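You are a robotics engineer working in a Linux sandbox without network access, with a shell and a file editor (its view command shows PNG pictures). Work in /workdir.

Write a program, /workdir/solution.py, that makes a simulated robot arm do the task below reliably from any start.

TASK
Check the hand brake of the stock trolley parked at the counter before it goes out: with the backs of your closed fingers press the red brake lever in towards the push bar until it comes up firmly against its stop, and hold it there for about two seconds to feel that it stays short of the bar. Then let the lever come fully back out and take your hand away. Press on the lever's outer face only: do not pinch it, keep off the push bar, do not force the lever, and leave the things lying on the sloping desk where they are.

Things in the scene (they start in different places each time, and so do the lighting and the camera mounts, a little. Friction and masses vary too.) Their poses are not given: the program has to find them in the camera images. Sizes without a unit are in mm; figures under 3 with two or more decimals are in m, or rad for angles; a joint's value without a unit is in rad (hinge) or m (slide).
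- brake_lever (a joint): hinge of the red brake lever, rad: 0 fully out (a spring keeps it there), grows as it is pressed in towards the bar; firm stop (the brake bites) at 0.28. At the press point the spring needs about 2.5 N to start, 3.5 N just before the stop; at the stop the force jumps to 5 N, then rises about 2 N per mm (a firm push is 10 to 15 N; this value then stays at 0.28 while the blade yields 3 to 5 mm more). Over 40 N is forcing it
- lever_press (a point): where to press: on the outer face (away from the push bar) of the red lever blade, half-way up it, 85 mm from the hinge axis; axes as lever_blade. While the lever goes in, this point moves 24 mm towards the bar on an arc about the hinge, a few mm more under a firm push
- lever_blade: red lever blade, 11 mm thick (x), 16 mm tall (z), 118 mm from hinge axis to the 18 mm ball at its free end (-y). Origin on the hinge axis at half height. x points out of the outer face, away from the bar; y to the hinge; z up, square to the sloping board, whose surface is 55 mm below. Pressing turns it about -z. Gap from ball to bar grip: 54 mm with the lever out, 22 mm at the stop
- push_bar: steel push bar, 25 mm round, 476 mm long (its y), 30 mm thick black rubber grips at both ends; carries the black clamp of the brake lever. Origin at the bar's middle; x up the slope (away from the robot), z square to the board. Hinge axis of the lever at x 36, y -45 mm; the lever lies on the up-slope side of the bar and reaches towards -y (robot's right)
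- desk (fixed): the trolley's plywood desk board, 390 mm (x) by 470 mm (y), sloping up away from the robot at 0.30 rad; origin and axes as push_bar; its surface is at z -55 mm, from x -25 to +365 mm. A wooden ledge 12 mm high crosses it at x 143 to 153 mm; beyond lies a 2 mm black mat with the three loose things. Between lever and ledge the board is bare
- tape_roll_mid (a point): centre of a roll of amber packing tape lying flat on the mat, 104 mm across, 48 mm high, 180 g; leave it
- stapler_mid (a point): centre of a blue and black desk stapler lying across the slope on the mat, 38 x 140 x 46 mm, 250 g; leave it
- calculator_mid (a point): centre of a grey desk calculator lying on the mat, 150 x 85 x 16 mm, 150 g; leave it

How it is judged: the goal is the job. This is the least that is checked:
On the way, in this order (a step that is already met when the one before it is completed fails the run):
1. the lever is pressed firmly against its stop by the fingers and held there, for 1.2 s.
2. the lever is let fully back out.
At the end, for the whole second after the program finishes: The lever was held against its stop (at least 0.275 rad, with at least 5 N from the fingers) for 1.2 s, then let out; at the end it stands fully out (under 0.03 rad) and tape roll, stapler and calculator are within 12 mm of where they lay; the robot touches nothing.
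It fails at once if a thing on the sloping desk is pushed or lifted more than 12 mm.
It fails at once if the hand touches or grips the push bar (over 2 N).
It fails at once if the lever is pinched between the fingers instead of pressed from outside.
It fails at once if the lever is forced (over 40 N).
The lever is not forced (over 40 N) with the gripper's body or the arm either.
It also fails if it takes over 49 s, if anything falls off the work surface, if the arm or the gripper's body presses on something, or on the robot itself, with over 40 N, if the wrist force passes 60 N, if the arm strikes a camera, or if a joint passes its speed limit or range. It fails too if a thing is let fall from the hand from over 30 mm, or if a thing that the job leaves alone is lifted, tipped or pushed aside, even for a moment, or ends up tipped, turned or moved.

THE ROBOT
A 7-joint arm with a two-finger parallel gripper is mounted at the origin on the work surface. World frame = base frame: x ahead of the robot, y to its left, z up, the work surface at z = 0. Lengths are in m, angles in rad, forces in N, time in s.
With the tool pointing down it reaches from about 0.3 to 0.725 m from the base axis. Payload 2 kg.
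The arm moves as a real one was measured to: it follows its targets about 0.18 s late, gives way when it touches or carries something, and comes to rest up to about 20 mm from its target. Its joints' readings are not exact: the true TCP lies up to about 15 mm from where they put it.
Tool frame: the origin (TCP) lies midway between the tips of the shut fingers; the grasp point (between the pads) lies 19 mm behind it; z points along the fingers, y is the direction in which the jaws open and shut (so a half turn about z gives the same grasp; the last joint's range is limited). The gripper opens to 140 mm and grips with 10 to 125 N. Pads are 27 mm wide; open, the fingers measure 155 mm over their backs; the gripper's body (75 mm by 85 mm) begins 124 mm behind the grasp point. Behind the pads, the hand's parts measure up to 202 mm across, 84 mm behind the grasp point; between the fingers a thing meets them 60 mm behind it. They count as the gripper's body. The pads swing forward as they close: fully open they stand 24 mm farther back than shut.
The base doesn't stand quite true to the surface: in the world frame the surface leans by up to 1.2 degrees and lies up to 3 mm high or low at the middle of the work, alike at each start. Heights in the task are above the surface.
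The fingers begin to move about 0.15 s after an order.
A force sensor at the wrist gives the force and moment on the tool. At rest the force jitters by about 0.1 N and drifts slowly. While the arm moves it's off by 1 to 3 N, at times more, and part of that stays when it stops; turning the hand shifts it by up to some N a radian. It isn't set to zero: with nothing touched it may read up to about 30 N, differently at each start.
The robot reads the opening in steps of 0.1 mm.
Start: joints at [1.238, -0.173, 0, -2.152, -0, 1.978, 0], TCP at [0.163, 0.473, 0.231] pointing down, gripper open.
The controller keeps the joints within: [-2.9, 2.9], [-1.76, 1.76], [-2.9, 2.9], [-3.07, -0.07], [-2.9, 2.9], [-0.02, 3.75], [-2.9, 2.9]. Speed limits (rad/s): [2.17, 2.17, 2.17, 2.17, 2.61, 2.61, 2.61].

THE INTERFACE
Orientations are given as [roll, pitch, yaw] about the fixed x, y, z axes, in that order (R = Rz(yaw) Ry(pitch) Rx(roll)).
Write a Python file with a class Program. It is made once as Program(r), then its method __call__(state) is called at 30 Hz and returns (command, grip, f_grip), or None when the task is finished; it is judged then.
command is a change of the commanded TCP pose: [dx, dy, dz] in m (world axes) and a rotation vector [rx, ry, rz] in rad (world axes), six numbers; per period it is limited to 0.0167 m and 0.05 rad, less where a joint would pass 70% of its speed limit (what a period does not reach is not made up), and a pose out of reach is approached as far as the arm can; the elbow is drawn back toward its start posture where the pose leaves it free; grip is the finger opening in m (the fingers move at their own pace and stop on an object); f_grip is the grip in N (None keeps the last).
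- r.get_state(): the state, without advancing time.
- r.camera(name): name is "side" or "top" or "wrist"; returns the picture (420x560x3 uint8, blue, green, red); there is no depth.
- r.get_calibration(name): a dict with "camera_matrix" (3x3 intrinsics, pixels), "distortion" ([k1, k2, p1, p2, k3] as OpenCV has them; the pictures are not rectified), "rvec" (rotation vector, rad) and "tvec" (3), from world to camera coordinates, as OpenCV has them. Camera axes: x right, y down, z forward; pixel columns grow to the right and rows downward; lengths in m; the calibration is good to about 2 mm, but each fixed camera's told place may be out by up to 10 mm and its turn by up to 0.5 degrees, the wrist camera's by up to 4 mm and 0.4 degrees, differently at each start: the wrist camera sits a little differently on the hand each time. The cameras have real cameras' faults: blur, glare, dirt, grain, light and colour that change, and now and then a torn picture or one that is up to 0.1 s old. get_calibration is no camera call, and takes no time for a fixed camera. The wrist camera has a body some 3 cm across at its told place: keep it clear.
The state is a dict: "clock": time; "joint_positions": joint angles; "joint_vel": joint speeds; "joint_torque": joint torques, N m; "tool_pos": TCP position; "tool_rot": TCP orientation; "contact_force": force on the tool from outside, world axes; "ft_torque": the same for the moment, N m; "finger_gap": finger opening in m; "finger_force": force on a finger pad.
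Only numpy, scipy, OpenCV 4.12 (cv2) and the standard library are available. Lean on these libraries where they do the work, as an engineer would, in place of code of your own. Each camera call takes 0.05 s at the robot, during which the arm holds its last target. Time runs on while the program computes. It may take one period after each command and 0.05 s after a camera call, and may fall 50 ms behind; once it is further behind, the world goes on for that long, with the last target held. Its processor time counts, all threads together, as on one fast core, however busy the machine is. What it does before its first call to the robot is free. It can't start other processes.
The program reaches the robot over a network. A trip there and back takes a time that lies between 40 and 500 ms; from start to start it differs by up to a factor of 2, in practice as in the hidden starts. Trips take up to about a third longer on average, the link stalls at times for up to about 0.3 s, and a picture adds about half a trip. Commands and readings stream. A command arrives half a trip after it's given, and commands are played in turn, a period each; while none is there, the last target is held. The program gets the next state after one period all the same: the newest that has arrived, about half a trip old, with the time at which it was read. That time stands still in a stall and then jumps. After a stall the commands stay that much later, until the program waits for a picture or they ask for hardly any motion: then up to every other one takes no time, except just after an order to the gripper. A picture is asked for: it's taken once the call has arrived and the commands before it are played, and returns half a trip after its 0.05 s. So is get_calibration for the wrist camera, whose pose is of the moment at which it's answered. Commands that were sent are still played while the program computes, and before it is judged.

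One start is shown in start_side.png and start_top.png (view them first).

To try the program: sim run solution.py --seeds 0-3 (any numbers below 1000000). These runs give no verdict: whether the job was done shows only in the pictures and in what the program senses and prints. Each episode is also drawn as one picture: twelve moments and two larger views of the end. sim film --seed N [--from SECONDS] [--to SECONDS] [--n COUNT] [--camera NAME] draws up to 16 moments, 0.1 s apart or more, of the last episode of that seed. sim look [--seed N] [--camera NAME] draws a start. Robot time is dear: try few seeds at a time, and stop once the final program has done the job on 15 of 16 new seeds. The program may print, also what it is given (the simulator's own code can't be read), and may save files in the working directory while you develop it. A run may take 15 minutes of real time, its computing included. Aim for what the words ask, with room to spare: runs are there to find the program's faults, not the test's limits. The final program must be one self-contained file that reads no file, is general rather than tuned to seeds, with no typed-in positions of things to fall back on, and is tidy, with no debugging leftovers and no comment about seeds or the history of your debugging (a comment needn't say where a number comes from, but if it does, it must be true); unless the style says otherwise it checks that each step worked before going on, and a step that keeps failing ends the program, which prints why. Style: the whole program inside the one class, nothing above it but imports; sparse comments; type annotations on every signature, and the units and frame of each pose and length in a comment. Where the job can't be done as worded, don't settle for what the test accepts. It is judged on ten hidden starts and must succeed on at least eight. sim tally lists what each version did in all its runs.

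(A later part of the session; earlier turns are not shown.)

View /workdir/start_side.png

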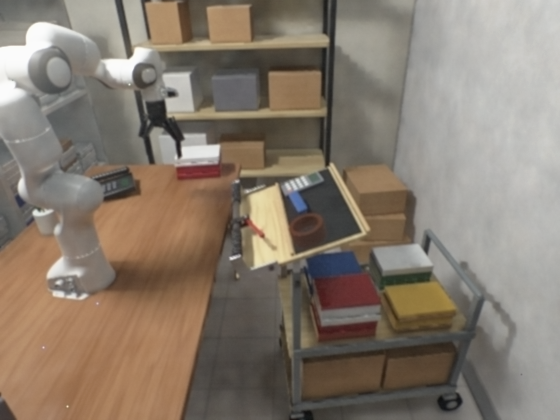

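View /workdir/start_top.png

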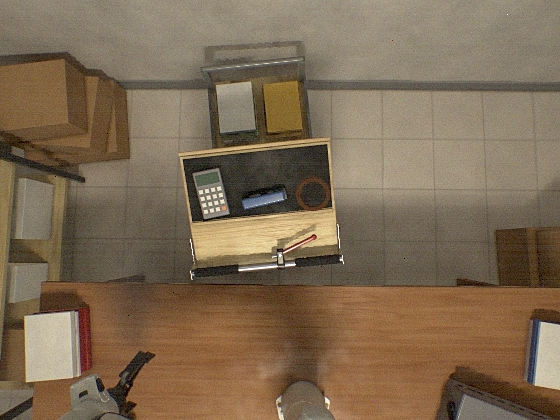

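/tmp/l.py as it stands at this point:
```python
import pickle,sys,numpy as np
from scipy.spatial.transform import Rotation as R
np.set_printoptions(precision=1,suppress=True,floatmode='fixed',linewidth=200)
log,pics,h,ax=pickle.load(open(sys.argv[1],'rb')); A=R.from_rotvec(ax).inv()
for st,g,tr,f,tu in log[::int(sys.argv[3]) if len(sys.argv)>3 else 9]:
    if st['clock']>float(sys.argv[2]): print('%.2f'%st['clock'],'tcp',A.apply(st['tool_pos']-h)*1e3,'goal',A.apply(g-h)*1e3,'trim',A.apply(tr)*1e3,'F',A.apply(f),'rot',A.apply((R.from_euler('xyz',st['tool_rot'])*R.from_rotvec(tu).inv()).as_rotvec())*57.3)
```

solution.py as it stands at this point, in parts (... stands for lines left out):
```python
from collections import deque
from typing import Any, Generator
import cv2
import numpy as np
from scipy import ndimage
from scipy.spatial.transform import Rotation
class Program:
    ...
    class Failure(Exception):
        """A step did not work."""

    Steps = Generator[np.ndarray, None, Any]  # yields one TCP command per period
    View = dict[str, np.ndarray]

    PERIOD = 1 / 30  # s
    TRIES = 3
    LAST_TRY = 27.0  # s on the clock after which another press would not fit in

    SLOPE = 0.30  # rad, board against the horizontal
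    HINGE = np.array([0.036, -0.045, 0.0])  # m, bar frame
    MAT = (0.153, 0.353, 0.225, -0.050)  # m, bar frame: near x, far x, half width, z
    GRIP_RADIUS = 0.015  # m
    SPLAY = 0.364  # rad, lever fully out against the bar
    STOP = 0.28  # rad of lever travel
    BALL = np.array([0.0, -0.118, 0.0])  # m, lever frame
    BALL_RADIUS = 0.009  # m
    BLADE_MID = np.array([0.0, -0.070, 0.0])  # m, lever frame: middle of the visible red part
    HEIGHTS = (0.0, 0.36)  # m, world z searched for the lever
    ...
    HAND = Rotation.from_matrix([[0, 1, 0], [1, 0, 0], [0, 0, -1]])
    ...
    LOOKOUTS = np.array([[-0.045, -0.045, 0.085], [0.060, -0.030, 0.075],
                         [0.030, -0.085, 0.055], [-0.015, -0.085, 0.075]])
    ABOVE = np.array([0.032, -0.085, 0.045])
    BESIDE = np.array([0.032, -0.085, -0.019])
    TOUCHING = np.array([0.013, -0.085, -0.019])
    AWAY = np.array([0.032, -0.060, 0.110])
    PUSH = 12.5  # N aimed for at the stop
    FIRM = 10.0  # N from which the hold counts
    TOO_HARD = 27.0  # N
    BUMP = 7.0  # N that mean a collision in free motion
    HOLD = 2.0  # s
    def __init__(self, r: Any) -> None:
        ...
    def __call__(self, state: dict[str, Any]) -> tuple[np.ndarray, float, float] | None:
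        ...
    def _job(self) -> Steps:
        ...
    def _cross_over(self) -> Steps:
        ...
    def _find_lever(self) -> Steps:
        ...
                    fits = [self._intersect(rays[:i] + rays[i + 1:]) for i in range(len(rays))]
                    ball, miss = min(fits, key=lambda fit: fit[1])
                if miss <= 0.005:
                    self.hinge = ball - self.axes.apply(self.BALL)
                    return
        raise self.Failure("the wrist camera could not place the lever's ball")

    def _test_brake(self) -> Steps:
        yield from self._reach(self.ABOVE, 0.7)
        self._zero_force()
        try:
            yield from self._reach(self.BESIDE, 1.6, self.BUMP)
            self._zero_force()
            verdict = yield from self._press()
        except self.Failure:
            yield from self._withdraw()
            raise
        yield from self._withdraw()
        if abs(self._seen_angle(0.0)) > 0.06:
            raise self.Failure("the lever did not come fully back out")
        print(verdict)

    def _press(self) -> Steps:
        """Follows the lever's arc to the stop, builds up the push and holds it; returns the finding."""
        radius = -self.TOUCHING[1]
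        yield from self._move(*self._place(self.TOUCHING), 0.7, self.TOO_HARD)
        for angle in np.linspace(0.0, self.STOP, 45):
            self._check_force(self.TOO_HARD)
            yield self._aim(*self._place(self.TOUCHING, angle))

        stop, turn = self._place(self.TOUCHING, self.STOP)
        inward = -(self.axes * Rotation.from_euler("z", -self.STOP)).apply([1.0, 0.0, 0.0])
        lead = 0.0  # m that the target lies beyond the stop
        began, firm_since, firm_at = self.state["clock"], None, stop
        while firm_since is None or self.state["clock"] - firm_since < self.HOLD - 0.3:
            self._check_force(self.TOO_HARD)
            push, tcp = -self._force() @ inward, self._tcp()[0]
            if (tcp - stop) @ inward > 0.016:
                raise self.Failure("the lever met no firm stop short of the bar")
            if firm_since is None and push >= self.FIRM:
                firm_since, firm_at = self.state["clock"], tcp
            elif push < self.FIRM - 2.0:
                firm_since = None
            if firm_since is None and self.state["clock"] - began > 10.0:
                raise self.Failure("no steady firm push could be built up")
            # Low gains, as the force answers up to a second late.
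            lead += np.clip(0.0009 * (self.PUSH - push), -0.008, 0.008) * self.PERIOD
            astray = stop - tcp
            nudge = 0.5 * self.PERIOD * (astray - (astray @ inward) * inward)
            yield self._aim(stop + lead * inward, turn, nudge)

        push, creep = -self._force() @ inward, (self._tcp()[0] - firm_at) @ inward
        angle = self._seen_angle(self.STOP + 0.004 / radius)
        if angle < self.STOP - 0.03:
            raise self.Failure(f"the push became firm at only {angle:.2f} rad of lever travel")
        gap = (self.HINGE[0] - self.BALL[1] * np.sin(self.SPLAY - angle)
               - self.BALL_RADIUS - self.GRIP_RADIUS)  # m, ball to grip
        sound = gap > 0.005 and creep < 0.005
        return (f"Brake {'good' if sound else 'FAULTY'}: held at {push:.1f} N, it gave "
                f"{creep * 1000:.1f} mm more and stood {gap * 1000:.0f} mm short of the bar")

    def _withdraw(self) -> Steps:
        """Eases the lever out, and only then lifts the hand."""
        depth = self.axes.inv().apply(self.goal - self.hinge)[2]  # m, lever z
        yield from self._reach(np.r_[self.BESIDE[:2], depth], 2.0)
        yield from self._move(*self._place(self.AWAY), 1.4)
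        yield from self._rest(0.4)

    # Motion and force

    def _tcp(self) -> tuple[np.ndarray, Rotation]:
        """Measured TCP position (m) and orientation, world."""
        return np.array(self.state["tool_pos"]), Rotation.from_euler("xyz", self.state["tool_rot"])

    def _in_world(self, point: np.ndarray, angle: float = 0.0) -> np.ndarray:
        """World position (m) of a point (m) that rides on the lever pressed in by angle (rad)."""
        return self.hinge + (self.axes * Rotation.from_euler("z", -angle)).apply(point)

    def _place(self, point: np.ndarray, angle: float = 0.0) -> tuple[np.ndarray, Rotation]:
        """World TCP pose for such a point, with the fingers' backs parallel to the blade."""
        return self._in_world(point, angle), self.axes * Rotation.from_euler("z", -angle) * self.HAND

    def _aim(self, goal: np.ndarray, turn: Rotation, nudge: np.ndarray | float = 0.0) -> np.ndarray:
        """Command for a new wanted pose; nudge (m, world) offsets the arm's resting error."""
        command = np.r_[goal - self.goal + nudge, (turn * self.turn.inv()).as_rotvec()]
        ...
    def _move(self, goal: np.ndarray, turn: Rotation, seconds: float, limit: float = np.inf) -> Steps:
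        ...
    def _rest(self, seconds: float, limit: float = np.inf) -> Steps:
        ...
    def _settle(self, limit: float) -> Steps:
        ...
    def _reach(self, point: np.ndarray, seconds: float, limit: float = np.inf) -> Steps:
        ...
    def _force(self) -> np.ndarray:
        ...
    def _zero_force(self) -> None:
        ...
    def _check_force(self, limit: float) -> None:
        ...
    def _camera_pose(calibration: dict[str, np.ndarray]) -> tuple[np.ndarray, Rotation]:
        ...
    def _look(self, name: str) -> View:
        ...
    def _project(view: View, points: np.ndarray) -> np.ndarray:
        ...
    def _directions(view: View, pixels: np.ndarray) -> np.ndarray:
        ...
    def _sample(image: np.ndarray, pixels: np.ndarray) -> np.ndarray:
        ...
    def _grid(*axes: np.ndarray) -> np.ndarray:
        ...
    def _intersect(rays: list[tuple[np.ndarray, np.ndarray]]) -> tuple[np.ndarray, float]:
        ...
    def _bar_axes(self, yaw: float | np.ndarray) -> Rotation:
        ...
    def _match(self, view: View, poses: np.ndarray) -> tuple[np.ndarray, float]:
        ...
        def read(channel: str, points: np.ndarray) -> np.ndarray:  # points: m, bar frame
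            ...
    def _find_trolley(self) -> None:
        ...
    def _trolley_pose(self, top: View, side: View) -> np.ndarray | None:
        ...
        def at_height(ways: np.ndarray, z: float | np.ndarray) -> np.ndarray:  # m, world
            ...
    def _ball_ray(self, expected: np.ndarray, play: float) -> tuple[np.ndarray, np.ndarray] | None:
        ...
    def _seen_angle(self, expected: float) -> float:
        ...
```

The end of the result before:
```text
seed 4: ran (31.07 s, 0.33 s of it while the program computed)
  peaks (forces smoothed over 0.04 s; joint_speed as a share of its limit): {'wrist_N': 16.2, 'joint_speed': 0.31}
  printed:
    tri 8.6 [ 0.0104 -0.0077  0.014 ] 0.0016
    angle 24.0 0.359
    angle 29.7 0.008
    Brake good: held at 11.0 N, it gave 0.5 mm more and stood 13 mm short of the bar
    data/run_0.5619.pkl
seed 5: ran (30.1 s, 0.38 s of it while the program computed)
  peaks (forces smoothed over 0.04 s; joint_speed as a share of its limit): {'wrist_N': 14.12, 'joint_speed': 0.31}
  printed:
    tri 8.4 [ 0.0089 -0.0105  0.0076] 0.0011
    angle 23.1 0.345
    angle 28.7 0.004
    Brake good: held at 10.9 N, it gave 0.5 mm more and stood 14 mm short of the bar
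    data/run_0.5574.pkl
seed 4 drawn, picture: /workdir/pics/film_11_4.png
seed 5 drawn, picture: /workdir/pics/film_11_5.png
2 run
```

```bash
cd /workdir; python3 /tmp/l.py data/run_0.5619.pkl 8 8; sim film --seed 4 --from 13 --to 29 --n 12 --camera wrist
```

View /workdir/pics/film_11_4.png

```text
8.10 tcp [ 16.0 -71.6  45.4] goal [ 17.4 -74.7  45.1] trim [0.0 0.0 0.0] F [ 0.4 -1.4 -1.0] rot [-0.3  1.7 -0.5]
8.37 tcp [ 12.8 -76.9  43.1] goal [ 17.4 -74.7  45.1] trim [0.0 0.0 0.0] F [ 0.6 -1.1 -0.7] rot [-0.2  1.7 -0.6]
8.78 tcp [ 13.4 -75.6  43.6] goal [ 22.1 -78.0  45.1] trim [0.0 0.0 0.0] F [ 0.7 -1.2 -0.9] rot [-0.1  1.7 -0.6]
9.05 tcp [ 13.9 -76.8  44.0] goal [ 29.9 -83.5  45.0] trim [0.0 0.0 0.0] F [ 0.7 -1.2 -0.8] rot [ 0.0  1.5 -0.6]
9.32 tcp [ 16.8 -80.7  44.5] goal [ 32.0 -85.0  45.0] trim [0.0 0.0 0.0] F [ 0.6 -1.3 -0.8] rot [ 0.1  1.2 -0.6]
9.65 tcp [ 20.9 -83.0  43.3] goal [ 32.0 -85.0  45.0] trim [0.0 0.0 0.0] F [ 0.9 -1.4 -0.6] rot [ 0.0  1.2 -0.6]
9.92 tcp [ 21.3 -82.9  43.3] goal [ 32.0 -85.0  45.0] trim [ 9.6 -1.9  1.6] F [ 0.5 -1.4 -0.9] rot [ 0.0  1.2 -0.6]
10.18 tcp [ 30.2 -84.6  45.6] goal [ 32.0 -85.0  45.0] trim [11.0 -2.1  1.8] F [ 0.2 -1.1 -0.6] rot [-0.1  0.7 -0.6]
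10.52 tcp [ 34.9 -85.8  44.2] goal [ 32.0 -85.0  44.3] trim [11.0 -2.1  1.8] F [-0.1  0.0  0.0] rot [-0.2  0.7 -0.6]
10.78 tcp [ 34.8 -85.9  43.9] goal [ 32.0 -85.0  36.5] trim [11.0 -2.1  1.8] F [-0.1 -0.0  0.2] rot [-0.1  0.7 -0.6]
11.05 tcp [ 32.7 -85.4  38.8] goal [ 32.0 -85.0  22.9] trim [11.0 -2.1  1.8] F [0.3 0.3 0.4] rot [-0.0  1.2 -0.6]
11.32 tcp [ 33.9 -85.8  26.5] goal [ 32.0 -85.0   7.0] trim [11.0 -2.1  1.8] F [-0.1  0.1  0.2] rot [-0.0  1.3 -0.6]
11.58 tcp [ 35.8 -86.6  10.5] goal [ 32.0 -85.0  -7.5] trim [11.0 -2.1  1.8] F [ 0.1  0.3 -0.4] rot [-0.0  1.4 -0.6]
11.85 tcp [ 37.2 -87.1  -4.4] goal [ 32.0 -85.0 -17.1] trim [11.0 -2.1  1.8] F [ 0.3 -0.1 -0.0] rot [-0.1  1.5 -0.6]
12.12 tcp [ 37.5 -87.2 -14.9] goal [ 32.0 -85.0 -19.0] trim [11.0 -2.1  1.8] F [ 0.2 -0.2 -0.1] rot [-0.1  1.5 -0.5]
12.45 tcp [ 37.4 -87.3 -17.8] goal [ 32.0 -85.0 -19.0] trim [11.0 -2.1  1.8] F [0.2 0.1 0.0] rot [-0.1  1.6 -0.6]
12.72 tcp [ 37.5 -87.3 -17.8] goal [ 32.0 -85.0 -19.0] trim [ 6.2 -0.1  0.8] F [0.3 0.1 0.2] rot [-0.1  1.6 -0.6]
12.98 tcp [ 35.5 -86.1 -20.3] goal [ 32.0 -85.0 -19.0] trim [5.5 0.1 0.6] F [ 0.2 -0.0  0.3] rot [-0.0  1.6 -0.5]
13.32 tcp [ 34.1 -85.5 -21.7] goal [ 30.9 -85.0 -19.0] trim [5.5 0.1 0.6] F [0.1 0.0 0.2] rot [ 0.0  1.7 -0.5]
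13.58 tcp [ 33.7 -85.7 -22.1] goal [ 21.8 -85.0 -19.0] trim [5.5 0.1 0.6] F [0.2 0.0 0.2] rot [-0.0  1.7 -0.5]
13.85 tcp [ 27.8 -86.5 -25.7] goal [ 13.5 -85.0 -19.0] trim [5.5 0.1 0.6] F [ 0.1 -0.4 -0.3] rot [ 0.0  1.8 -0.5]
14.12 tcp [ 19.0 -86.8 -25.8] goal [ 10.3 -85.4 -19.0] trim [5.5 0.1 0.6] F [ 0.0  0.0 -0.1] rot [0.1 1.9 1.3]
14.38 tcp [ 14.9 -86.6 -24.7] goal [  5.9 -85.8 -19.0] trim [5.5 0.1 0.6] F [-0.1 -0.0 -0.1] rot [0.3 1.8 3.7]
14.65 tcp [ 12.5 -87.7 -24.6] goal [  1.6 -86.0 -19.0] trim [5.5 0.1 0.6] F [ 1.0 -0.0  0.1] rot [0.4 1.5 4.4]
14.92 tcp [ 11.9 -88.1 -23.8] goal [ -2.8 -85.9 -19.0] trim [5.5 0.1 0.6] F [ 1.8 -0.2 -0.5] rot [0.3 1.1 4.5]
15.18 tcp [  8.6 -88.6 -23.6] goal [ -7.2 -85.7 -19.0] trim [5.5 0.1 0.6] F [ 1.6 -0.0 -0.8] rot [0.3 0.9 4.5]
15.45 tcp [  4.7 -89.0 -23.4] goal [-11.3 -85.2 -19.0] trim [5.5 0.1 0.7] F [ 1.8 -0.3 -0.3] rot [0.2 0.9 4.2]
15.72 tcp [  0.8 -89.1 -23.2] goal [-13.3 -84.6 -19.0] trim [5.5 0.1 1.3] F [ 1.5 -0.3 -0.5] rot [0.2 0.8 1.7]
15.98 tcp [ -1.7 -88.9 -22.9] goal [-15.4 -84.0 -19.0] trim [5.6 0.2 1.8] F [ 1.6 -0.5 -1.0] rot [0.2 0.8 1.4]
16.25 tcp [ -3.7 -88.6 -22.8] goal [-17.4 -83.4 -19.0] trim [5.6 0.3 2.3] F [ 1.3 -0.6 -1.1] rot [0.2 0.8 1.3]
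16.52 tcp [ -5.8 -88.3 -22.6] goal [-19.5 -82.9 -19.0] trim [5.7 0.5 2.8] F [ 1.6 -0.8 -1.2] rot [0.2 0.8 1.3]
16.78 tcp [ -7.9 -87.9 -22.4] goal [-21.5 -82.3 -19.0] trim [5.7 0.7 3.3] F [ 1.8 -1.0 -1.7] rot [0.2 0.8 1.3]
17.05 tcp [ -9.9 -87.5 -22.2] goal [-23.6 -81.7 -19.0] trim [5.8 1.0 3.7] F [ 1.7 -1.2 -1.8] rot [0.2 0.8 1.2]
17.32 tcp [-12.0 -87.1 -22.0] goal [-25.6 -81.1 -19.0] trim [5.9 1.2 4.1] F [ 1.7 -1.4 -1.9] rot [0.2 0.8 1.2]
17.58 tcp [-14.0 -86.6 -21.9] goal [-27.7 -80.5 -19.0] trim [5.9 1.5 4.5] F [ 2.0 -1.4 -2.4] rot [0.2 0.8 1.2]
17.85 tcp [-14.9 -86.4 -21.8] goal [-29.7 -79.9 -19.0] trim [6.0 1.7 4.9] F [ 2.5 -1.7 -2.9] rot [0.1 0.7 1.2]
18.12 tcp [-15.0 -86.3 -21.6] goal [-31.8 -79.3 -19.0] trim [6.1 2.0 5.3] F [ 3.2 -2.1 -3.5] rot [0.0 0.5 1.1]
18.38 tcp [-15.2 -86.2 -21.4] goal [-33.7 -78.8 -19.0] trim [6.2 2.3 5.6] F [ 3.7 -2.6 -4.3] rot [-0.0  0.3  1.1]
18.65 tcp [-15.5 -86.1 -21.3] goal [-35.5 -78.2 -19.0] trim [6.2 2.5 5.9] F [ 4.3 -2.9 -4.7] rot [-0.1  0.1  1.1]
18.92 tcp [-15.7 -86.0 -21.2] goal [-37.2 -77.7 -19.0] trim [6.3 2.8 6.2] F [ 4.7 -3.0 -5.1] rot [-0.1 -0.0  1.0]
19.18 tcp [-16.0 -85.9 -21.0] goal [-38.8 -77.3 -19.0] trim [6.4 3.0 6.5] F [ 5.3 -3.3 -5.6] rot [-0.2 -0.2  1.0]
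19.45 tcp [-16.2 -85.8 -20.9] goal [-40.2 -76.9 -19.0] trim [6.5 3.3 6.8] F [ 5.7 -3.5 -6.0] rot [-0.2 -0.3  1.0]
19.72 tcp [-16.4 -85.8 -20.8] goal [-41.5 -76.5 -19.0] trim [6.5 3.6 7.0] F [ 6.3 -3.6 -6.3] rot [-0.2 -0.4  0.9]
19.98 tcp [-16.6 -85.7 -20.6] goal [-42.7 -76.2 -19.0] trim [6.6 3.8 7.2] F [ 6.7 -3.8 -6.6] rot [-0.3 -0.5  0.9]
20.25 tcp [-16.8 -85.6 -20.5] goal [-43.8 -75.8 -19.0] trim [6.7 4.1 7.4] F [ 7.1 -4.0 -7.0] rot [-0.3 -0.6  0.9]
20.52 tcp [-17.0 -85.5 -20.4] goal [-44.8 -75.6 -19.0] trim [6.7 4.3 7.6] F [ 7.5 -4.3 -7.4] rot [-0.3 -0.7  0.9]
20.78 tcp [-17.1 -85.5 -20.3] goal [-45.7 -75.3 -19.0] trim [6.8 4.5 7.8] F [ 7.7 -4.6 -7.7] rot [-0.4 -0.8  0.8]
21.05 tcp [-17.3 -85.4 -20.2] goal [-46.6 -75.0 -19.0] trim [6.9 4.8 8.0] F [ 7.9 -4.7 -7.9] rot [-0.4 -0.9  0.8]
21.32 tcp [-17.4 -85.4 -20.1] goal [-47.4 -74.8 -19.0] trim [6.9 5.0 8.2] F [ 8.1 -4.9 -8.0] rot [-0.4 -1.0  0.8]
21.58 tcp [-17.5 -85.3 -20.1] goal [-48.1 -74.6 -19.0] trim [7.0 5.3 8.3] F [ 8.3 -5.0 -8.2] rot [-0.4 -1.0  0.8]
21.85 tcp [-17.6 -85.3 -20.0] goal [-48.8 -74.4 -19.0] trim [7.1 5.5 8.4] F [ 8.5 -5.2 -8.4] rot [-0.4 -1.1  0.8]
22.12 tcp [-17.8 -85.2 -19.9] goal [-49.4 -74.2 -19.0] trim [7.1 5.7 8.6] F [ 8.9 -5.3 -8.6] rot [-0.5 -1.2  0.7]
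22.38 tcp [-17.8 -85.2 -19.9] goal [-50.0 -74.1 -19.0] trim [7.2 5.9 8.7] F [ 9.2 -5.5 -8.9] rot [-0.5 -1.2  0.7]
22.65 tcp [-17.9 -85.1 -19.8] goal [-50.5 -73.9 -19.0] trim [7.3 6.2 8.8] F [ 9.2 -5.7 -9.0] rot [-0.5 -1.2  0.7]
22.92 tcp [-18.0 -85.1 -19.7] goal [-50.9 -73.8 -19.0] trim [7.3 6.4 8.9] F [ 9.3 -5.9 -9.2] rot [-0.5 -1.3  0.7]
23.18 tcp [-18.1 -85.0 -19.7] goal [-51.3 -73.7 -19.0] trim [7.4 6.6 9.0] F [ 9.5 -6.1 -9.3] rot [-0.5 -1.3  0.7]
23.45 tcp [-18.1 -85.0 -19.7] goal [-51.7 -73.6 -19.0] trim [7.5 6.8 9.1] F [ 9.5 -6.3 -9.4] rot [-0.5 -1.4  0.7]
23.72 tcp [-18.2 -85.0 -19.6] goal [-52.0 -73.5 -19.0] trim [7.5 7.1 9.2] F [ 9.6 -6.4 -9.6] rot [-0.5 -1.4  0.6]
24.13 tcp [-18.3 -85.0 -19.6] goal [-49.8 -73.8 -19.0] trim [7.6 7.1 9.2] F [ 9.7 -6.6 -9.7] rot [-0.5 -1.4  0.2]
24.40 tcp [-18.1 -84.9 -19.5] goal [-40.5 -75.0 -19.0] trim [7.6 7.1 9.2] F [ 9.4 -6.9 -9.7] rot [-0.5 -1.5 -1.6]
24.67 tcp [-17.1 -85.0 -19.0] goal [-26.5 -77.0 -19.0] trim [7.6 7.1 9.2] F [  8.1  -7.5 -10.3] rot [-0.5 -1.6 -4.0]
24.93 tcp [-12.2 -82.2 -15.9] goal [-10.1 -79.2 -19.0] trim [7.6 7.1 9.2] F [ 2.2 -3.9 -3.5] rot [-0.5 -1.7 -4.7]
25.20 tcp [ -1.8 -79.2 -11.4] goal [  6.4 -81.5 -19.0] trim [7.6 7.1 9.2] F [ 1.7 -2.2 -2.2] rot [-0.3 -1.6 -4.6]
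25.47 tcp [ 13.1 -78.2 -10.8] goal [ 20.4 -83.4 -19.0] trim [7.6 7.1 9.2] F [ 1.2 -1.1 -1.6] rot [-0.1 -1.4 -4.0]
25.73 tcp [ 22.4 -75.8 -11.9] goal [ 29.6 -84.7 -19.0] trim [7.6 7.1 9.2] F [-0.6  0.0 -0.5] rot [ 0.1 -0.7 -3.1]
26.00 tcp [ 32.2 -77.4 -12.1] goal [ 32.0 -85.0 -19.0] trim [7.6 7.1 9.2] F [-0.2 -0.2  0.0] rot [ 0.2 -0.6 -1.7]
26.27 tcp [ 36.1 -78.1 -13.0] goal [ 32.0 -85.0 -19.0] trim [7.6 7.1 9.2] F [-0.1 -0.1 -0.3] rot [ 0.2 -0.6 -1.1]
26.60 tcp [ 36.3 -78.1 -13.1] goal [ 32.0 -85.0 -19.0] trim [4.3 1.9 4.8] F [-0.4 -0.1 -0.4] rot [ 0.2 -0.6 -1.1]
26.87 tcp [ 34.9 -78.3 -15.4] goal [ 32.0 -85.0 -19.0] trim [3.3 0.2 3.4] F [-0.1  0.1 -0.2] rot [ 0.2 -0.3 -0.8]
27.20 tcp [ 32.6 -80.3 -18.2] goal [ 32.0 -85.0 -19.0] trim [ 3.1 -1.0  3.2] F [-0.1 -0.0 -0.1] rot [ 0.2 -0.0 -0.8]
27.47 tcp [ 32.5 -80.9 -18.2] goal [ 32.0 -85.0 -19.0] trim [ 2.6 -4.5  2.6] F [ 0.1  0.1 -0.1] rot [ 0.2 -0.0 -0.7]
27.73 tcp [ 31.1 -85.1 -18.4] goal [ 32.0 -85.0 -18.8] trim [ 2.6 -4.5  2.6] F [-0.3 -0.4 -0.2] rot [ 0.1  0.0 -0.7]
28.00 tcp [ 31.0 -85.5 -18.5] goal [ 32.0 -82.0  -3.8] trim [ 2.6 -4.5  2.6] F [-0.2 -0.1 -0.2] rot [ 0.1  0.0 -0.7]
28.27 tcp [ 34.1 -86.7 -13.5] goal [ 32.0 -76.0  27.3] trim [ 2.6 -4.5  2.6] F [-0.3 -0.0 -0.9] rot [ 0.1 -0.1 -0.7]
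28.53 tcp [ 36.2 -84.0  14.4] goal [ 32.0 -69.0  63.7] trim [ 2.6 -4.5  2.6] F [-0.2  0.1 -0.8] rot [ 0.1  0.1 -0.4]
28.80 tcp [ 36.6 -77.2  54.1] goal [ 32.0 -63.0  94.8] trim [ 2.6 -4.5  2.6] F [-0.1 -0.4 -0.2] rot [ 0.1 -0.0  0.3]
29.07 tcp [ 36.0 -71.5  87.4] goal [ 32.0 -60.0 109.8] trim [ 2.6 -4.5  2.6] F [-0.2  0.1  0.2] rot [ 0.1 -0.2  0.9]
29.33 tcp [ 35.9 -68.6 104.5] goal [ 32.0 -60.0 110.0] trim [ 2.6 -4.5  2.6] F [-0.3 -0.6  0.3] rot [ 0.0 -0.3  1.0]
picture: /workdir/pics/part_0_4.png
```

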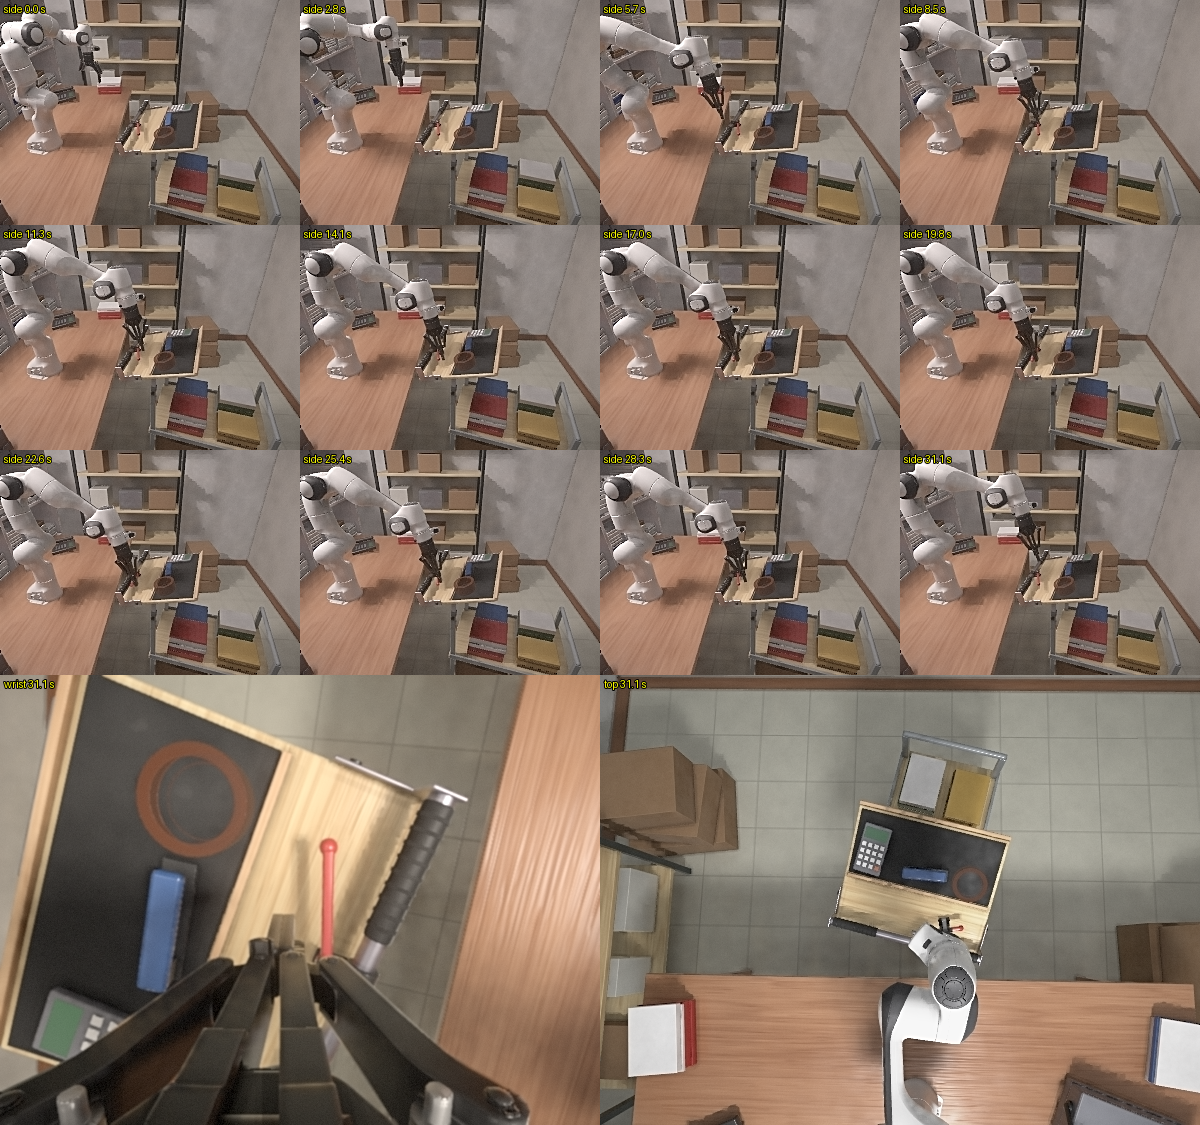

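View /workdir/pics/part_0_4.png

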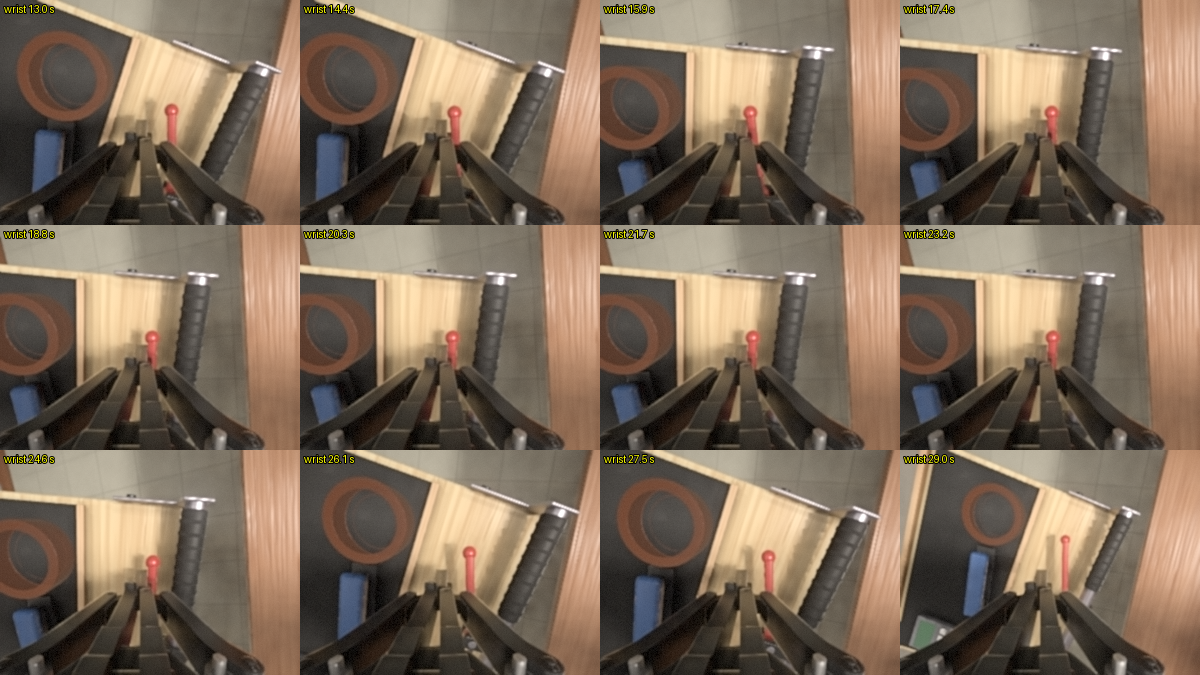

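```bash
cd /workdir; python3 - <<'E'
s=open('solution.py').read()
a=s.index("    def _test_brake"); b=s.index("    # Motion and force")
s=s[:a]+'''    def _test_brake(self) -> Steps:
        yield from self._lower()
        try:
            finding = yield from self._press()
        except self.Failure:
            yield from self._withdraw()
            raise
        yield from self._withdraw()
        if abs(self._seen_angle(0.0)) > 0.06:
            raise self.Failure("the lever did not come fully back out")
        print(finding)

    def _lower(self) -> Steps:
        """Puts the shut fingers down behind the lever; goes straight back up if they hit something."""
        if self.state["finger_gap"] > 0.003:
            raise self.Failure("the fingers did not shut")
        yield from self._reach(self.ABOVE, 0.7)
        self._zero_force()
        try:
            yield from self._reach(self.BESIDE, 1.6, self.BUMP)
            if np.linalg.norm(self.goal - self._tcp()[0]) > 0.008:
                raise self.Failure("the fingers did not reach their place behind the lever")
        except self.Failure:
            yield from self._move(*self._place(self.ABOVE), 0.8)
            raise
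        self._zero_force()

    def _press(self) -> Steps:
        """Follows the lever's arc to the stop, builds up the push and holds it; returns the finding."""
        yield from self._move(*self._place(self.TOUCHING), 0.7, self.TOO_HARD)
        for angle in np.linspace(0.0, self.STOP, 45):
            self._check_force(self.TOO_HARD)
            yield self._aim(*self._place(self.TOUCHING, angle))

        stop, turn = self._place(self.TOUCHING, self.STOP)
        inward = -turn.apply([0.0, 1.0, 0.0])
        across = np.eye(3) - np.outer(inward, inward)
        lead = 0.0  # m that the target lies beyond the stop
        began, firm_since, firm_at = self.state["clock"], None, stop
        while firm_since is None or self.state["clock"] - firm_since < self.HOLD:
            self._check_force(self.TOO_HARD)
            force, tcp = self._force(), self._tcp()[0]
            push = -force @ inward
            if (tcp - stop) @ inward > 0.020:
                raise self.Failure("the lever met no firm stop short of the bar")
            if firm_since is None and push >= self.FIRM:
                firm_since, firm_at = self.state["clock"], tcp
            elif push < self.FIRM - 2.0:
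                firm_since = None
            if firm_since is None and self.state["clock"] - began > 10.0:
                raise self.Failure("no steady firm push could be built up")
            # Low gains, as the force answers late. Sideways the hand gives way, so as not to drag the blade.
            lead += np.clip(0.0020 * (self.PUSH - push), -0.014, 0.014) * self.PERIOD
            nudge = across @ (0.3 * (stop - tcp) + 0.0010 * force) * self.PERIOD
            yield self._aim(stop + lead * inward, turn, nudge)

        push, creep = -self._force() @ inward, (self._tcp()[0] - firm_at) @ inward
        angle = self._seen_angle(self.STOP)
        if angle < self.STOP - 0.03:
            raise self.Failure(f"the push became firm at only {angle:.2f} rad of lever travel")
        gap = (self.HINGE[0] - self.BALL[1] * np.sin(self.SPLAY - angle)
               - self.BALL_RADIUS - self.GRIP_RADIUS)  # m, ball to grip
        sound = gap > 0.005 and creep < 0.005
        return (f"Brake {'good' if sound else 'FAULTY'}: held at {push:.1f} N, it gave "
                f"{creep * 1000:.1f} mm more and stood {gap * 1000:.0f} mm short of the bar")

    def _withdraw(self) -> Steps:
        """Eases the lever out, and only then lifts the hand."""
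        yield from self._reach(self.BESIDE, 2.0)
        yield from self._move(*self._place(self.AWAY), 1.4)
        yield from self._rest(0.4)

'''+s[b:]
s=s.replace("LAST_TRY = 27.0","LAST_TRY = 22.0")
open('solution.py','w').write(s)
E
cat solution.py wrap.txt > dev.py; sim run dev.py --seeds 1-2 | tee /tmp/o; for f in $(grep -o 'data/run.*pkl' /tmp/o); do python3 /tmp/l.py $f 12 10; done
```

```text
seed 1: ran (28.53 s, 0.42 s of it while the program computed)
  peaks (forces smoothed over 0.04 s; joint_speed as a share of its limit): {'wrist_N': 13.19, 'joint_speed': 0.39}
  printed:
    tri 8.5 [ 0.0098 -0.0153  0.0324] 0.0012
    angle 21.4 0.353
    angle 27.1 0.014
    Brake good: held at 11.7 N, it gave 0.8 mm more and stood 13 mm short of the bar
    data/run_0.5489.pkl
seed 2: ran (28.51 s, 0.5 s of it while the program computed)
  peaks (forces smoothed over 0.04 s; joint_speed as a share of its limit): {'wrist_N': 11.99, 'joint_speed': 0.33}
  printed:
    tri 8.4 [-0.006  -0.006   0.0074] 0.001
    Gave up: the wrist camera lost sight of the lever's ball
    data/run_0.5053.pkl
seed 1 drawn, picture: /workdir/pics/film_13_1.png
seed 2 drawn, picture: /workdir/pics/film_13_2.png
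2 run
12.10 tcp [ 29.1 -82.5 -15.5] goal [ 32.0 -85.0 -19.0] trim [ 3.7 -0.3  3.4] F [ 0.2 -0.2 -0.5] rot [ 0.5  1.6 -0.6]
12.48 tcp [ 29.0 -82.7 -16.5] goal [ 32.0 -85.0 -19.0] trim [ 4.8 -1.2  2.5] F [0.0 0.1 0.0] rot [ 0.5  1.7 -0.6]
12.82 tcp [ 29.4 -83.0 -17.0] goal [ 32.0 -85.0 -19.0] trim [ 6.6 -2.7  0.9] F [-0.1  0.2  0.3] rot [ 0.5  1.6 -0.6]
13.21 tcp [ 29.2 -83.2 -18.9] goal [ 30.9 -85.0 -19.0] trim [ 6.6 -2.7  0.9] F [-0.0  0.0  0.0] rot [ 0.5  1.6 -0.6]
13.54 tcp [ 28.6 -84.3 -18.8] goal [ 19.2 -85.0 -19.0] trim [ 6.6 -2.7  0.9] F [-0.0  0.2  0.1] rot [ 0.5  1.6 -0.5]
13.88 tcp [ 20.8 -88.2 -22.6] goal [ 12.5 -85.1 -19.0] trim [ 6.6 -2.7  0.9] F [ 0.0 -0.3 -0.4] rot [ 0.6  1.8 -0.2]
14.21 tcp [ 15.6 -89.0 -25.3] goal [  7.0 -85.7 -19.0] trim [ 6.6 -2.7  0.9] F [ 0.2 -0.0 -0.0] rot [0.9 1.8 3.0]
14.54 tcp [ 10.0 -90.4 -24.8] goal [  1.6 -86.0 -19.0] trim [ 6.6 -2.7  0.9] F [-0.2  0.2 -0.4] rot [1.0 1.6 4.2]
14.88 tcp [  9.8 -90.8 -24.5] goal [ -3.9 -85.9 -19.0] trim [ 6.6 -2.7  0.9] F [ 1.7 -0.8 -0.9] rot [0.8 1.1 4.3]
15.21 tcp [  5.9 -91.5 -24.4] goal [ -9.4 -85.5 -19.0] trim [ 6.6 -2.7  0.9] F [ 1.2 -1.4 -1.0] rot [0.7 1.0 4.3]
15.54 tcp [  0.8 -91.9 -24.4] goal [-14.1 -84.4 -19.0] trim [ 6.6 -2.8  1.0] F [ 1.4 -1.9 -1.0] rot [0.6 0.9 2.0]
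15.88 tcp [ -3.7 -91.7 -24.3] goal [-18.6 -83.1 -19.0] trim [ 6.6 -2.9  1.1] F [ 1.2 -2.1 -1.5] rot [0.6 0.8 1.3]
16.21 tcp [ -7.9 -91.1 -24.2] goal [-23.1 -81.8 -19.0] trim [ 6.5 -3.1  1.2] F [ 1.1 -2.4 -1.4] rot [0.5 0.8 1.1]
16.54 tcp [-12.3 -90.4 -24.2] goal [-27.6 -80.5 -19.0] trim [ 6.5 -3.3  1.2] F [ 1.2 -2.6 -1.6] rot [0.4 0.8 0.9]
16.88 tcp [-16.4 -89.6 -24.1] goal [-32.1 -79.2 -19.0] trim [ 6.4 -3.4  1.2] F [ 1.5 -2.7 -1.8] rot [0.4 0.8 0.7]
17.21 tcp [-17.2 -89.4 -23.8] goal [-36.6 -77.9 -19.0] trim [ 6.4 -3.6  1.0] F [ 3.0 -3.0 -2.2] rot [0.2 0.4 0.5]
17.54 tcp [-17.7 -89.3 -23.7] goal [-41.0 -76.6 -19.0] trim [ 6.3 -3.7  0.6] F [ 4.4 -3.5 -2.8] rot [-0.0  0.1  0.3]
17.88 tcp [-18.4 -89.1 -23.5] goal [-45.3 -75.4 -19.0] trim [ 6.3 -3.8  0.1] F [ 5.8 -3.6 -3.0] rot [-0.2 -0.3  0.1]
18.21 tcp [-18.9 -89.0 -23.4] goal [-48.6 -74.5 -19.0] trim [ 6.3 -3.8 -0.6] F [ 6.8 -4.1 -3.3] rot [-0.4 -0.6 -0.1]
18.54 tcp [-19.4 -88.9 -23.3] goal [-51.4 -73.7 -19.0] trim [ 6.3 -3.9 -1.2] F [ 7.6 -4.3 -3.2] rot [-0.5 -0.9 -0.2]
18.88 tcp [-19.7 -88.8 -23.3] goal [-53.6 -73.0 -19.0] trim [ 6.2 -4.0 -1.9] F [ 8.4 -4.5 -3.4] rot [-0.7 -1.1 -0.3]
19.21 tcp [-20.0 -88.7 -23.3] goal [-55.5 -72.5 -19.0] trim [ 6.2 -4.2 -2.6] F [ 8.8 -4.8 -3.3] rot [-0.8 -1.3 -0.4]
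19.54 tcp [-20.2 -88.7 -23.3] goal [-57.0 -72.1 -19.0] trim [ 6.2 -4.3 -3.3] F [ 9.4 -4.9 -3.3] rot [-0.9 -1.4 -0.5]
19.88 tcp [-20.4 -88.6 -23.3] goal [-58.3 -71.7 -19.0] trim [ 6.1 -4.4 -3.9] F [ 9.6 -4.9 -3.1] rot [-0.9 -1.5 -0.6]
20.21 tcp [-20.5 -88.6 -23.4] goal [-59.4 -71.4 -19.0] trim [ 6.1 -4.4 -4.5] F [10.0 -4.7 -2.9] rot [-1.0 -1.6 -0.7]
20.54 tcp [-20.7 -88.5 -23.4] goal [-60.3 -71.1 -19.0] trim [ 6.1 -4.4 -5.0] F [10.3 -4.8 -2.9] rot [-1.0 -1.7 -0.7]
20.88 tcp [-20.8 -88.5 -23.4] goal [-61.0 -70.9 -19.0] trim [ 6.1 -4.5 -5.5] F [10.4 -5.0 -2.5] rot [-1.1 -1.8 -0.7]
21.21 tcp [-20.8 -88.5 -23.5] goal [-61.7 -70.7 -19.0] trim [ 6.1 -4.5 -5.9] F [10.6 -5.0 -2.5] rot [-1.1 -1.9 -0.8]
21.72 tcp [-20.8 -88.5 -23.5] goal [-57.3 -71.4 -19.0] trim [ 6.1 -4.5 -6.0] F [10.9 -5.0 -2.3] rot [-1.1 -1.9 -1.5]
22.05 tcp [-19.9 -88.4 -23.3] goal [-41.5 -73.8 -19.0] trim [ 6.1 -4.5 -6.0] F [ 9.6 -6.2 -2.7] rot [-1.2 -2.1 -3.2]
22.38 tcp [-15.6 -89.2 -23.4] goal [-19.6 -77.1 -19.0] trim [ 6.1 -4.5 -6.0] F [ 4.6 -6.2 -2.5] rot [-1.2 -2.2 -4.3]
22.72 tcp [ -4.7 -89.0 -23.4] goal [  3.4 -80.6 -19.0] trim [ 6.1 -4.5 -6.0] F [ 1.0 -4.2  0.0] rot [-0.9 -1.7 -4.5]
23.05 tcp [ 13.4 -86.1 -24.5] goal [ 22.2 -83.5 -19.0] trim [ 6.1 -4.5 -6.0] F [ 0.6 -1.0  0.7] rot [-0.2 -1.1 -3.8]
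23.38 tcp [ 26.7 -85.5 -27.1] goal [ 31.7 -85.0 -19.0] trim [ 6.1 -4.5 -6.0] F [-0.5  0.0  0.5] rot [ 0.1 -0.6 -2.5]
23.72 tcp [ 34.8 -87.6 -27.8] goal [ 32.0 -85.0 -19.0] trim [ 6.1 -4.5 -6.0] F [-0.2 -0.0  0.1] rot [ 0.2 -0.6 -1.3]
24.11 tcp [ 35.1 -87.8 -28.0] goal [ 32.0 -85.0 -19.0] trim [ 3.8 -2.4  0.9] F [-0.3 -0.1  0.0] rot [ 0.2 -0.6 -1.2]
24.44 tcp [ 35.2 -87.5 -26.5] goal [ 32.0 -85.0 -19.0] trim [ 3.0 -1.7  3.1] F [-0.3 -0.1  0.0] rot [ 0.3 -0.4 -1.2]
24.82 tcp [ 35.3 -87.5 -25.5] goal [ 32.0 -85.0 -19.0] trim [0.5 0.2 8.0] F [-0.1  0.0 -0.0] rot [ 0.3 -0.4 -1.2]
25.16 tcp [ 35.0 -86.4 -20.1] goal [ 32.0 -85.0 -19.0] trim [-0.4  0.8  9.7] F [ 0.0 -0.1  0.1] rot [ 0.4 -0.4 -1.1]
25.49 tcp [ 35.2 -86.1 -17.5] goal [ 32.0 -82.0  -3.8] trim [-0.4  0.8  9.7] F [-0.2  0.0 -0.1] rot [ 0.4 -0.4 -1.0]
25.82 tcp [ 33.5 -82.4  -0.5] goal [ 32.0 -74.3  36.3] trim [-0.4  0.8  9.7] F [-0.4 -0.2 -0.9] rot [ 0.6 -0.2 -0.7]
26.16 tcp [ 33.7 -73.5  44.6] goal [ 32.0 -65.7  80.6] trim [-0.4  0.8  9.7] F [ 0.3 -0.4 -0.4] rot [ 0.8 -0.3  0.2]
26.49 tcp [ 33.5 -64.7  89.2] goal [ 32.0 -60.4 108.1] trim [-0.4  0.8  9.7] F [-0.3  0.4 -0.1] rot [ 0.8 -0.5  0.7]
26.82 tcp [ 33.5 -60.2 112.1] goal [ 32.0 -60.0 110.0] trim [-0.4  0.8  9.7] F [-0.3  0.3  0.8] rot [ 0.7 -0.7  0.7]
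12.03 tcp [ 35.6 -86.6   6.7] goal [ 32.0 -85.0  -9.0] trim [ 9.5 -2.9  0.8] F [0.3 0.1 0.3] rot [ 0.2  1.4 -0.5]
12.37 tcp [ 35.9 -86.8 -10.7] goal [ 32.0 -85.0 -18.7] trim [ 9.5 -2.9  0.8] F [ 0.2  0.1 -0.1] rot [ 0.2  1.5 -0.5]
12.70 tcp [ 35.7 -86.8 -18.5] goal [ 32.0 -85.0 -19.0] trim [ 9.5 -2.9  0.8] F [-0.1 -0.1 -0.1] rot [ 0.3  1.6 -0.5]
13.07 tcp [ 35.8 -86.8 -18.6] goal [ 32.0 -85.0 -19.0] trim [ 6.7 -1.5  0.5] F [-0.0  0.0  0.1] rot [ 0.3  1.6 -0.5]
13.41 tcp [ 34.0 -85.9 -20.3] goal [ 32.0 -85.0 -19.0] trim [ 5.7 -1.1  0.4] F [ 0.0  0.2 -0.2] rot [ 0.3  1.7 -0.5]
13.78 tcp [ 33.5 -85.6 -20.7] goal [ 28.2 -85.0 -19.0] trim [ 5.7 -1.1  0.4] F [0.1 0.0 0.0] rot [ 0.3  1.7 -0.5]
14.12 tcp [ 29.1 -86.4 -23.8] goal [ 15.7 -85.0 -19.0] trim [ 5.7 -1.1  0.4] F [ 0.4  0.0 -0.0] rot [ 0.3  1.8 -0.5]
14.45 tcp [ 18.2 -87.0 -26.0] goal [ 10.8 -85.3 -19.0] trim [ 5.7 -1.1  0.4] F [ 0.1 -0.0 -0.3] rot [0.4 2.0 0.9]
14.78 tcp [ 13.1 -87.3 -24.8] goal [  5.4 -85.8 -19.0] trim [ 5.7 -1.1  0.4] F [0.3 0.2 0.0] rot [0.7 1.8 3.7]
15.12 tcp [ 12.7 -87.9 -24.4] goal [ -0.1 -86.0 -19.0] trim [ 5.7 -1.1  0.4] F [ 1.9  0.2 -0.6] rot [0.7 1.2 4.2]
15.45 tcp [  8.9 -88.6 -24.4] goal [ -5.6 -85.8 -19.0] trim [ 5.7 -1.1  0.4] F [ 2.5 -0.2 -0.6] rot [0.6 1.0 4.3]
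15.78 tcp [  3.9 -89.0 -24.3] goal [-11.0 -85.3 -19.0] trim [ 5.7 -1.1  0.4] F [ 2.6 -0.6 -0.9] rot [0.6 0.9 4.3]
16.12 tcp [ -1.0 -89.1 -24.1] goal [-15.5 -84.0 -19.0] trim [ 5.7 -1.1  0.6] F [ 2.5 -1.2 -1.1] rot [0.5 0.9 1.6]
16.45 tcp [ -5.3 -88.6 -24.1] goal [-20.0 -82.7 -19.0] trim [ 5.7 -1.2  0.7] F [ 2.7 -1.6 -1.6] rot [0.5 0.8 1.3]
16.78 tcp [ -9.5 -87.8 -24.0] goal [-24.5 -81.4 -19.0] trim [ 5.6 -1.3  0.6] F [ 2.4 -2.0 -1.7] rot [0.4 0.8 1.2]
17.12 tcp [-12.9 -87.2 -23.8] goal [-28.9 -80.1 -19.0] trim [ 5.6 -1.5  0.5] F [ 3.3 -1.8 -2.1] rot [0.4 0.7 1.1]
17.45 tcp [-13.2 -87.0 -23.6] goal [-33.4 -78.8 -19.0] trim [ 5.6 -1.5  0.1] F [ 4.7 -2.2 -2.9] rot [0.2 0.2 1.1]
17.78 tcp [-13.7 -86.9 -23.4] goal [-37.5 -77.7 -19.0] trim [ 5.6 -1.6 -0.6] F [ 6.1 -2.7 -3.6] rot [ 0.0 -0.2  1.0]
18.12 tcp [-14.1 -86.7 -23.3] goal [-40.8 -76.7 -19.0] trim [ 5.5 -1.7 -1.3] F [ 7.5 -3.1 -3.6] rot [-0.1 -0.5  0.9]
18.45 tcp [-14.5 -86.6 -23.2] goal [-43.3 -76.0 -19.0] trim [ 5.5 -1.7 -2.1] F [ 8.4 -3.1 -3.7] rot [-0.2 -0.8  0.9]
18.78 tcp [-14.7 -86.5 -23.2] goal [-45.4 -75.4 -19.0] trim [ 5.5 -1.7 -2.9] F [ 9.0 -3.3 -3.7] rot [-0.3 -1.1  0.8]
19.12 tcp [-14.9 -86.4 -23.2] goal [-47.1 -74.9 -19.0] trim [ 5.6 -1.6 -3.8] F [ 9.4 -3.3 -3.6] rot [-0.4 -1.3  0.8]
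19.45 tcp [-15.1 -86.4 -23.2] goal [-48.6 -74.5 -19.0] trim [ 5.6 -1.6 -4.5] F [ 9.9 -3.5 -3.5] rot [-0.5 -1.4  0.8]
19.78 tcp [-15.2 -86.3 -23.3] goal [-49.8 -74.1 -19.0] trim [ 5.6 -1.6 -5.2] F [10.1 -3.6 -3.2] rot [-0.5 -1.6  0.7]
20.12 tcp [-15.3 -86.3 -23.3] goal [-50.8 -73.8 -19.0] trim [ 5.6 -1.6 -5.9] F [10.4 -3.6 -3.2] rot [-0.6 -1.7  0.7]
20.45 tcp [-15.4 -86.3 -23.4] goal [-51.7 -73.6 -19.0] trim [ 5.6 -1.5 -6.5] F [10.5 -3.7 -3.0] rot [-0.6 -1.8  0.7]
20.78 tcp [-15.5 -86.2 -23.4] goal [-52.5 -73.3 -19.0] trim [ 5.6 -1.5 -7.0] F [10.8 -3.7 -2.9] rot [-0.7 -1.9  0.7]
21.12 tcp [-15.5 -86.2 -23.4] goal [-53.1 -73.2 -19.0] trim [ 5.6 -1.5 -7.5] F [11.0 -3.7 -2.6] rot [-0.7 -2.0  0.6]
21.93 tcp [-15.5 -86.2 -23.4] goal [-46.8 -74.0 -19.0] trim [ 5.6 -1.5 -7.5] F [11.1 -3.8 -2.6] rot [-0.7 -2.1 -0.6]
22.27 tcp [-14.6 -86.3 -23.0] goal [-31.1 -76.2 -19.0] trim [ 5.6 -1.5 -7.5] F [ 9.8 -5.0 -3.0] rot [-0.7 -2.2 -3.3]
22.60 tcp [-10.7 -87.0 -24.0] goal [-10.6 -79.1 -19.0] trim [ 5.6 -1.5 -7.5] F [ 3.6 -4.0 -0.9] rot [-0.6 -2.1 -4.4]
22.93 tcp [  2.0 -88.1 -24.1] goal [  9.9 -81.9 -19.0] trim [ 5.6 -1.5 -7.5] F [ 1.5 -3.0 -0.0] rot [-0.4 -1.7 -4.4]
23.27 tcp [ 17.4 -84.8 -26.1] goal [ 25.7 -84.1 -19.0] trim [ 5.6 -1.5 -7.5] F [ 0.5 -0.4  0.3] rot [ 0.1 -1.0 -3.6]
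23.60 tcp [ 29.2 -84.3 -28.3] goal [ 32.0 -85.0 -19.0] trim [ 5.6 -1.5 -7.5] F [ 0.3 -0.1  0.2] rot [ 0.3 -0.7 -2.1]
23.93 tcp [ 34.3 -85.5 -29.0] goal [ 32.0 -85.0 -19.0] trim [ 5.6 -1.5 -7.5] F [ 0.2 -0.1  0.4] rot [ 0.3 -0.6 -1.3]
24.32 tcp [ 34.2 -85.3 -29.0] goal [ 32.0 -85.0 -19.0] trim [ 3.3 -1.1  2.7] F [0.1 0.1 0.2] rot [ 0.3 -0.5 -1.2]
24.65 tcp [ 35.4 -85.6 -26.0] goal [ 32.0 -85.0 -19.0] trim [ 3.3 -1.1  2.7] F [ 0.2 -0.2  0.2] rot [ 0.4 -0.3 -1.2]
25.03 tcp [ 35.2 -85.5 -25.3] goal [ 32.0 -85.0 -19.0] trim [-0.2 -0.4  9.3] F [ 0.0  0.0 -0.0] rot [ 0.5 -0.3 -1.2]
25.37 tcp [ 34.8 -85.1 -19.0] goal [ 32.0 -85.0 -18.8] trim [-0.2 -0.4  9.3] F [-0.2  0.1 -0.2] rot [ 0.5 -0.3 -1.2]
25.70 tcp [ 34.3 -84.7 -16.9] goal [ 32.0 -80.8   2.9] trim [-0.2 -0.4  9.3] F [ 0.0 -0.1 -0.0] rot [ 0.5 -0.2 -1.2]
26.03 tcp [ 33.3 -79.1   7.4] goal [ 32.0 -72.5  45.5] trim [-0.2 -0.4  9.3] F [-0.1 -0.1 -0.6] rot [ 0.8  0.0 -0.6]
26.37 tcp [ 33.9 -71.4  54.6] goal [ 32.0 -64.2  88.1] trim [-0.2 -0.4  9.3] F [-0.4  0.2 -0.1] rot [ 0.9 -0.1  0.2]
26.70 tcp [ 33.5 -63.8  96.2] goal [ 32.0 -60.0 109.8] trim [-0.2 -0.4  9.3] F [0.3 0.4 0.3] rot [ 0.9 -0.3  0.7]
27.03 tcp [ 33.5 -60.7 112.2] goal [ 32.0 -60.0 110.0] trim [-0.2 -0.4  9.3] F [-0.3  0.2  0.3] rot [ 0.9 -0.6  0.7]
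```

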